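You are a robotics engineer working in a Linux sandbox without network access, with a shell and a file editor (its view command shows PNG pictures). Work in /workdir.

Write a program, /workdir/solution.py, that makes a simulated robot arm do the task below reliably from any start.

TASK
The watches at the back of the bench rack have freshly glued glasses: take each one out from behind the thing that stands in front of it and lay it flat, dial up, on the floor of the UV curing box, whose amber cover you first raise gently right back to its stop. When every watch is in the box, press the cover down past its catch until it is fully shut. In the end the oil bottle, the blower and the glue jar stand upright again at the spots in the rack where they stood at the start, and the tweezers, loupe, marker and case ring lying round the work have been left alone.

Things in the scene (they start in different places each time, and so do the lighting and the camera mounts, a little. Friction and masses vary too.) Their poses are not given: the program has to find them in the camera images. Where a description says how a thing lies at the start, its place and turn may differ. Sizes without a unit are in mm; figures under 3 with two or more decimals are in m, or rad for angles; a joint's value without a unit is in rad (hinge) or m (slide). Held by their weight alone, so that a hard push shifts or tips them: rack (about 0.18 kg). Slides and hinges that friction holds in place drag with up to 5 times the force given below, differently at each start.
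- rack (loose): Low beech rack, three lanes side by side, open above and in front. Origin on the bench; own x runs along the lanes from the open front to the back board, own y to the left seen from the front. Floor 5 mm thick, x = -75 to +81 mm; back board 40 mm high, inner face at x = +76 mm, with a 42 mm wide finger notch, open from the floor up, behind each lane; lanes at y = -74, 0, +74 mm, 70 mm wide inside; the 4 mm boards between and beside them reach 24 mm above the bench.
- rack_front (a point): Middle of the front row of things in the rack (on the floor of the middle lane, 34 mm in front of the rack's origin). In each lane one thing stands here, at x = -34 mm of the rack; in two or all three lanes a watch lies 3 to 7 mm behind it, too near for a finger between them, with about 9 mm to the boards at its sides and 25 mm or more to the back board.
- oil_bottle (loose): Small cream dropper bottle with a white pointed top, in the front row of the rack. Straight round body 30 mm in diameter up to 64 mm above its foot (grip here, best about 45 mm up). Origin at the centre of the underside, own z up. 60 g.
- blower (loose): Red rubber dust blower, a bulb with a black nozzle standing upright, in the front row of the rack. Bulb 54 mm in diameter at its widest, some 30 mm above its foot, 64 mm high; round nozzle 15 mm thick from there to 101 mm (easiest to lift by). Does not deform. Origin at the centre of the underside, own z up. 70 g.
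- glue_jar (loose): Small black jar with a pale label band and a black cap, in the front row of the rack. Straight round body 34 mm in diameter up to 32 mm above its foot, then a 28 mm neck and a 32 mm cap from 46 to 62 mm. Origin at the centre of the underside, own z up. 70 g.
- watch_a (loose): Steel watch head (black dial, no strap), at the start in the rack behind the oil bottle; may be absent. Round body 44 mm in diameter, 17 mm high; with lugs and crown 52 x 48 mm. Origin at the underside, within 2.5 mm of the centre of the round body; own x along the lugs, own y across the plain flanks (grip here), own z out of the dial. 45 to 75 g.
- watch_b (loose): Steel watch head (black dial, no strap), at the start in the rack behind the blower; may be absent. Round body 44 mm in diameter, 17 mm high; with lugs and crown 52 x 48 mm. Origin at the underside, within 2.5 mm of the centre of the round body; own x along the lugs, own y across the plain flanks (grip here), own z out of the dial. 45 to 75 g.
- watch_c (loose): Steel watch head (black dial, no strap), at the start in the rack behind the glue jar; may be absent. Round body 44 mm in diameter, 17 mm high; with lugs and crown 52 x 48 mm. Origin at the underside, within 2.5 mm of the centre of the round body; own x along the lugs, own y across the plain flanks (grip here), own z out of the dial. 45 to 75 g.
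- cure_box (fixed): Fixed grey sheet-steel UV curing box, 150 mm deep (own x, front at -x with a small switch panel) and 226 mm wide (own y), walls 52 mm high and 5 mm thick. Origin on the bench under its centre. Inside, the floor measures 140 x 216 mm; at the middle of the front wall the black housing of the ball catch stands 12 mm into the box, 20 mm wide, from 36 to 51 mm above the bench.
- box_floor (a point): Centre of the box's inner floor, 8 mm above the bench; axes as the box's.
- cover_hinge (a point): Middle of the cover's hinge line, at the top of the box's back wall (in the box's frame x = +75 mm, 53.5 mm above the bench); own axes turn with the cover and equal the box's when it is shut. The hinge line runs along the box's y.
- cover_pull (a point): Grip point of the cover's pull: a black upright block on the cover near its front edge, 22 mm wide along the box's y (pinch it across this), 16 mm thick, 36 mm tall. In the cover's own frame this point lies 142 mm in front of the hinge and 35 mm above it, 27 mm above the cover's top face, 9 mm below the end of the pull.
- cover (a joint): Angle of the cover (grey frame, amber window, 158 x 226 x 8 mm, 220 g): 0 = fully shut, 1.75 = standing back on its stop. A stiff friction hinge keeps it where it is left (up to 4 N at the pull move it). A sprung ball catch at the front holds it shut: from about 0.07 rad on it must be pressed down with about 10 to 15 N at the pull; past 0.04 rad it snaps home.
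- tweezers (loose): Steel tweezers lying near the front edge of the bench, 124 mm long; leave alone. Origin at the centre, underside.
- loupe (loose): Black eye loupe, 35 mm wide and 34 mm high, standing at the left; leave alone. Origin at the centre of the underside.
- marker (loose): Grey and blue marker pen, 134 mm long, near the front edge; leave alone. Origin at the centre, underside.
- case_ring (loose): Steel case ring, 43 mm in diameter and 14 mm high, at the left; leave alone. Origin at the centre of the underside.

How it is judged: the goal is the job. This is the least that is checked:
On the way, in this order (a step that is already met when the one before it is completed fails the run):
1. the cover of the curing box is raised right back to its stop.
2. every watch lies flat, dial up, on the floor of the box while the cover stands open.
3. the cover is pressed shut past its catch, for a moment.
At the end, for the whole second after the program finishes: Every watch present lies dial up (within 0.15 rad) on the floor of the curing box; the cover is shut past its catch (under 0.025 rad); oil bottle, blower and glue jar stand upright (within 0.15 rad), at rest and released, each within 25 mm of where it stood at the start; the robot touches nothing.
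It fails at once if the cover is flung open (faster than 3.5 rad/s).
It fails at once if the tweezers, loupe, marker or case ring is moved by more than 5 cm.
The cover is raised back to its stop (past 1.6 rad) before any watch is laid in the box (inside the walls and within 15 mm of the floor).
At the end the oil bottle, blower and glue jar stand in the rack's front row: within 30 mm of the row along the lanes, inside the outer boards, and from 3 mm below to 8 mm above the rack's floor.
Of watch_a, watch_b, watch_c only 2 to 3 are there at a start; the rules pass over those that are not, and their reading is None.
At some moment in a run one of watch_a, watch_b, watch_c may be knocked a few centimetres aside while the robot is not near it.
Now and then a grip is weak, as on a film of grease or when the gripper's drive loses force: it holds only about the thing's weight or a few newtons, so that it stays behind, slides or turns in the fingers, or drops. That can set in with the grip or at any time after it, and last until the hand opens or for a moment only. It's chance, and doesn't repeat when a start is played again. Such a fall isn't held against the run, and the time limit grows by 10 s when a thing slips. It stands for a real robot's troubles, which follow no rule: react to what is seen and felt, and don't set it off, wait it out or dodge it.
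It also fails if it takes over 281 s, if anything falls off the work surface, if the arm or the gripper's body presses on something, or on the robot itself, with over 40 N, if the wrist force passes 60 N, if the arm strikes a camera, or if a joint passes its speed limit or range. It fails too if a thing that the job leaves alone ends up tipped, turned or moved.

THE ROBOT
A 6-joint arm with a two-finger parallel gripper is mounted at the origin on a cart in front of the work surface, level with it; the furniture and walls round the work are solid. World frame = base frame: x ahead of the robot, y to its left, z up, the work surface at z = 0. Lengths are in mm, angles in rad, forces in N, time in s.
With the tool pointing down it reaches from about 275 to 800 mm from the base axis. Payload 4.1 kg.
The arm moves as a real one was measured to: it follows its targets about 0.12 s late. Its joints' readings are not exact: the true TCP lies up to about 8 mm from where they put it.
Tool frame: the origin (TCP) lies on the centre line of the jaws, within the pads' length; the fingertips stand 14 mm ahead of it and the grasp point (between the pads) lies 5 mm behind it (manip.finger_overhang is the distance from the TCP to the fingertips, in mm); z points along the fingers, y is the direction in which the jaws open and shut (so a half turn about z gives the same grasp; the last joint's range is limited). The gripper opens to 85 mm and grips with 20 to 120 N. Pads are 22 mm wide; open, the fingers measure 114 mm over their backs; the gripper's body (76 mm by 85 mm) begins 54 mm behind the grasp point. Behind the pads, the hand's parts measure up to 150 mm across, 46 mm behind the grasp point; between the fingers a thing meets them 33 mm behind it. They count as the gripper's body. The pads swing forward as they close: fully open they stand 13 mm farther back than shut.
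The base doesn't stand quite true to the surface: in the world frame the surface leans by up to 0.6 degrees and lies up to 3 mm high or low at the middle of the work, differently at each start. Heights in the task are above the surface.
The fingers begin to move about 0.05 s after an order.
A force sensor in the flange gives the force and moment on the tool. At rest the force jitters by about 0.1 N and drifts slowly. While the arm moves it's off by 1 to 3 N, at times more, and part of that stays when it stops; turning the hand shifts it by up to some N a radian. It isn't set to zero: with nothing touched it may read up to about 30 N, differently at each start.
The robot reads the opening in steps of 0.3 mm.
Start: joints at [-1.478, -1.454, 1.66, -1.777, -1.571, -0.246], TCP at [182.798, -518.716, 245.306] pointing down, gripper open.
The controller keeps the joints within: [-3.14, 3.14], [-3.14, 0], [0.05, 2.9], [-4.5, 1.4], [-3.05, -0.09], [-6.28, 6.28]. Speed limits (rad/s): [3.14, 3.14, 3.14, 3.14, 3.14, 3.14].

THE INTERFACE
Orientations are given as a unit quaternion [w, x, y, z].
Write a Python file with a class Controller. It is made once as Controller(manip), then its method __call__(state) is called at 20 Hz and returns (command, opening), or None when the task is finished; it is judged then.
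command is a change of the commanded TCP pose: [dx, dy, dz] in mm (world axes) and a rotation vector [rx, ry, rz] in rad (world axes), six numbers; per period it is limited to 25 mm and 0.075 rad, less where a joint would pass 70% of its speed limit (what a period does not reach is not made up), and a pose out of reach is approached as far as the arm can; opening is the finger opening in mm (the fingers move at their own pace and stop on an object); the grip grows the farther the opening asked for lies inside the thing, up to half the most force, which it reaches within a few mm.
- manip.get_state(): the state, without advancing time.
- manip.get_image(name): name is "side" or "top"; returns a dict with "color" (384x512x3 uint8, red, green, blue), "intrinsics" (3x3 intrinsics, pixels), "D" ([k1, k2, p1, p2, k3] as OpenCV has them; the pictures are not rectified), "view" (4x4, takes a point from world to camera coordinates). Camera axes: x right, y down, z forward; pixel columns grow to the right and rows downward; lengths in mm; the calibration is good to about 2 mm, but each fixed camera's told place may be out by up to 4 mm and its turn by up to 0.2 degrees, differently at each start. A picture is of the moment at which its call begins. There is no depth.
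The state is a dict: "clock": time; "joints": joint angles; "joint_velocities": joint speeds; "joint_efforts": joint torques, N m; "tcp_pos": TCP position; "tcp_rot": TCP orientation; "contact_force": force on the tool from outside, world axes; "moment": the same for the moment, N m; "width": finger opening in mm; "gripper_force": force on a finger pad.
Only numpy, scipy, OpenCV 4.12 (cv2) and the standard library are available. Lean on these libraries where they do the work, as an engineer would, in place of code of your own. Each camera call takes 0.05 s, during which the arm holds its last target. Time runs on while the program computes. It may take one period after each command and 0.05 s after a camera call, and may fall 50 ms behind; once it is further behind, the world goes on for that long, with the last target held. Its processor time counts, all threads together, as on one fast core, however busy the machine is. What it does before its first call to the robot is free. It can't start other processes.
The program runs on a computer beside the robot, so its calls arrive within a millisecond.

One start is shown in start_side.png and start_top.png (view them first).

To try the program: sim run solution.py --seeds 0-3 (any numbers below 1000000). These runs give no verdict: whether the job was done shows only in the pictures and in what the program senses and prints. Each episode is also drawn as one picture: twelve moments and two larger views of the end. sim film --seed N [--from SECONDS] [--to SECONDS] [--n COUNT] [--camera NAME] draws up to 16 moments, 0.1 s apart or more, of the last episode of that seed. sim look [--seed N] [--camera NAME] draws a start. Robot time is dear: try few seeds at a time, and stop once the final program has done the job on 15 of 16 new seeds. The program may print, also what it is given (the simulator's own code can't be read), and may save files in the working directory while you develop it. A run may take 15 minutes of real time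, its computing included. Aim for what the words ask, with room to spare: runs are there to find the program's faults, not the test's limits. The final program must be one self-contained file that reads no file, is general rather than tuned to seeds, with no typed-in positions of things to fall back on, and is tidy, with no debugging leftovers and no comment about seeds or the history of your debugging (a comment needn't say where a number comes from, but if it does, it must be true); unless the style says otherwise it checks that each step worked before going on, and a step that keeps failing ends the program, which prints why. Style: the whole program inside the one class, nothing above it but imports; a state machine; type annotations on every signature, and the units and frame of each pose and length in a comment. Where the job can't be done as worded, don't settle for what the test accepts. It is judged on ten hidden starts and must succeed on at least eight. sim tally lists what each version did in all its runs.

View /workdir/start_side.png

View /workdir/start_top.png

```bash
cd /workdir; ls -la; sim --help; sim run --help; sim look --help; sim film --help; nproc; python3 -c "import cv2,scipy,numpy;print(cv2.__version__,scipy.__version__,numpy.__version__)"
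```

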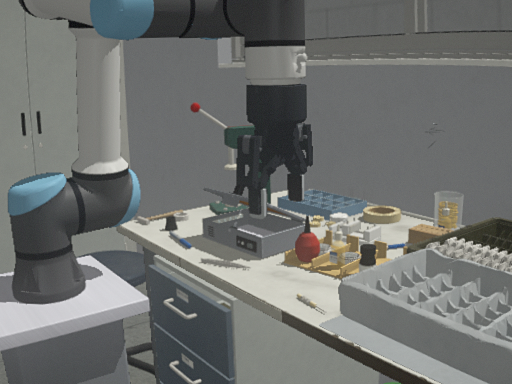

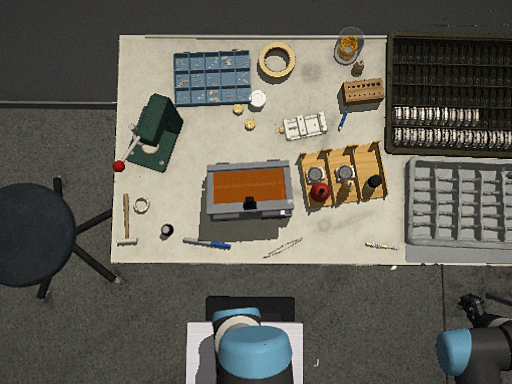

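```text
total 664
drwxr-xr-x  3 agent agent   4096 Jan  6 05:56 .
drwxr-xr-x 23 root  root    4096 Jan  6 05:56 ..
drwxr-xr-x  2 agent agent   4096 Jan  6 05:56 pics
-rw-r--r--  1 agent agent 292448 Jan  1  1970 start_side.png
-rw-r--r--  1 agent agent 371204 Jan  1  1970 start_top.png
usage: sim [-h] {run,look,film,tally} ...

positional arguments:
  {run,look,film,tally}

options:
  -h, --help            show this help message and exit
usage: sim run [-h] [--seeds SEEDS] [--film] program

positional arguments:
  program

options:
  -h, --help     show this help message and exit
  --seeds SEEDS
  --film
usage: sim look [-h] [--seed SEED] [--camera CAMERA]

options:
  -h, --help       show this help message and exit
  --seed SEED
  --camera CAMERA
usage: sim film [-h] [--seed SEED] [--from START] [--to STOP] [--n N]
                [--camera CAMERA]

options:
  -h, --help       show this help message and exit
  --seed SEED
  --from START
  --to STOP
  --n N
  --camera CAMERA
4
4.12.0 1.16.1 2.3.5
```

```bash
cd /workdir; mkdir -p data; cat > cap.py <<'E'
import numpy as np, cv2, pickle, time, os
class Controller:
    def __init__(s, m):
        s.m=m; s.n=0
        print([a for a in dir(m) if not a.startswith('_')], m.finger_overhang)
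    def __call__(s, st):
        d={c:s.m.get_image(c) for c in ('top','side')}
        d['top2']=s.m.get_image('top')
        d['st']=st
        k=len(os.listdir('/workdir/data'))
        pickle.dump(d,open(f'/workdir/data/s{k}.pkl','wb'))
        print(k,st)
        for c in ('top','side'): print({a:b for a,b in d[c].items() if a!='color'})
        return None
E
sim run cap.py --seeds 0-1; ls data pics; sim tally
```

```text
seed 0: ran (1.45 s)
  peaks (forces smoothed over 0.04 s; joint_speed as a share of its limit): {'wrist_N': 0.02, 'joint_speed': 0.0}
  printed:
    ['PlanningError', 'finger_overhang', 'get_image', 'get_state'] 14.0
    0 {'clock': 0.0, 'joints': array([-1.478112, -1.4535  ,  1.660008, -1.777296, -1.5708  , -0.24612 ]), 'joint_velocities': array([ 4.59131225e-04, -7.17806826e-05, -3.33511630e-04, -5.49621420e-04,
            2.55217937e-04, -4.35311133e-04]), 'joint_efforts': array([-7.22973825e-02, -2.76788093e+01, -2.26382397e+01, -2.52771973e+00,
            3.20885539e-03,  1.06099156e-02]), 'tcp_pos': array([ 182.79150171, -518.71440162,  245.30185795]), 'tcp_rot': array([-1.96562006e-06,  8.16198391e-01, -5.77771742e-01, -4.10406201e-06]), 'contact_force': array([  3.51227741,   6.43137338, -10.75218652]), 'moment': array([ 0.20784107, -0.01527491,  0.05949597]), 'gripper_force': 0.0, 'width': 85.32400000000001}
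    {'intrinsics': array([[512.82959383,   0.        , 257.16815709],
           [  0.        , 512.82959383, 193.90649368],
           [  0.        ,   0.        ,   1.        ]]), 'D': array([0.04922377, 0.        , 0.        , 0.        , 0.        ]), 'view': array([[ 4.05493645e-03, -9.99986254e-01, -3.32411368e-03,
            -1.75890903e+01],
           [-9.89999773e-01, -3.54565379e-03, -1.41024391e-01,
             5.25666413e+02],
           [ 1.41010666e-01,  3.86271673e-03, -9.90000541e-01,
             1.36760799e+03],
           [ 0.00000000e+00,  0.00000000e+00,  0.00000000e+00,
             1.00000000e+00]])}
    {'intrinsics': array([[557.09500842,   0.        , 250.7500739 ],
           [  0.        , 557.09500842, 188.33288563],
           [  0.        ,   0.        ,   1.        ]]), 'D': array([-0.24376242,  0.        ,  0.        ,  0.        ,  0.        ]), 'view': array([[ 7.99860644e-01, -5.99670176e-01, -2.48722693e-02,
            -4.21977428e+02],
           [-1.44513074e-01, -1.52203721e-01, -9.77726955e-01,
             1.91705799e+02],
           [ 5.82528044e-01,  7.85639680e-01, -2.08401946e-01,
             1.08626446e+03],
           [ 0.00000000e+00,  0.00000000e+00,  0.00000000e+00,
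             1.00000000e+00]])}
seed 1: ran (1.45 s)
  peaks (forces smoothed over 0.04 s; joint_speed as a share of its limit): {'wrist_N': 0.02, 'joint_speed': 0.0}
  printed:
    ['PlanningError', 'finger_overhang', 'get_image', 'get_state'] 14.0
    1 {'clock': 0.0, 'joints': array([-1.4781  , -1.4535  ,  1.659996, -1.777308, -1.5708  , -0.246096]), 'joint_velocities': array([ 0.00027624, -0.00021845, -0.00095825,  0.00063964,  0.00040007,
            0.00045757]), 'joint_efforts': array([ 2.60822747e-01, -2.79211419e+01, -2.25908562e+01, -2.51460520e+00,
            4.62848696e-02,  2.45161986e-02]), 'tcp_pos': array([ 182.79839181, -518.7193673 ,  245.30886203]), 'tcp_rot': array([ 7.14497030e-06,  8.16194925e-01, -5.77776640e-01,  3.70605556e-06]), 'contact_force': array([ 0.86954444, -6.35881812, -2.77873764]), 'moment': array([0.01886621, 0.00198491, 0.01247591]), 'gripper_force': 0.0, 'width': 85.32400000000001}
    {'intrinsics': array([[512.82959383,   0.        , 257.16815709],
           [  0.        , 512.82959383, 193.90649368],
           [  0.        ,   0.        ,   1.        ]]), 'D': array([0.04922377, 0.        , 0.        , 0.        , 0.        ]), 'view': array([[-1.92139190e-02, -9.99794653e-01,  6.44029666e-03,
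            -2.63294116e+01],
           [-9.93924404e-01,  1.84020890e-02, -1.08515632e-01,
             4.94261916e+02],
           [ 1.08374833e-01, -8.48617858e-03, -9.94073881e-01,
             1.37794314e+03],
           [ 0.00000000e+00,  0.00000000e+00,  0.00000000e+00,
             1.00000000e+00]])}
    {'intrinsics': array([[557.09500842,   0.        , 250.7500739 ],
           [  0.        , 557.09500842, 188.33288563],
           [  0.        ,   0.        ,   1.        ]]), 'D': array([-0.24376242,  0.        ,  0.        ,  0.        ,  0.        ]), 'view': array([[ 8.04756606e-01, -5.93387445e-01, -1.60668857e-02,
            -4.29293373e+02],
           [-1.60703347e-01, -1.91731564e-01, -9.68201137e-01,
             1.77399623e+02],
           [ 5.71437870e-01,  7.81748263e-01, -2.49656591e-01,
             1.08584803e+03],
           [ 0.00000000e+00,  0.00000000e+00,  0.00000000e+00,
             1.00000000e+00]])}
2 run
data:
s0.pkl
s1.pkl

pics:
version 1, cap.py: 2 runs, on seeds 0-1; peak wrist force 0 N, highest fall 0 mm, largest shift of a thing to be left alone 0 mm
The program as it stands hasn't run.
```

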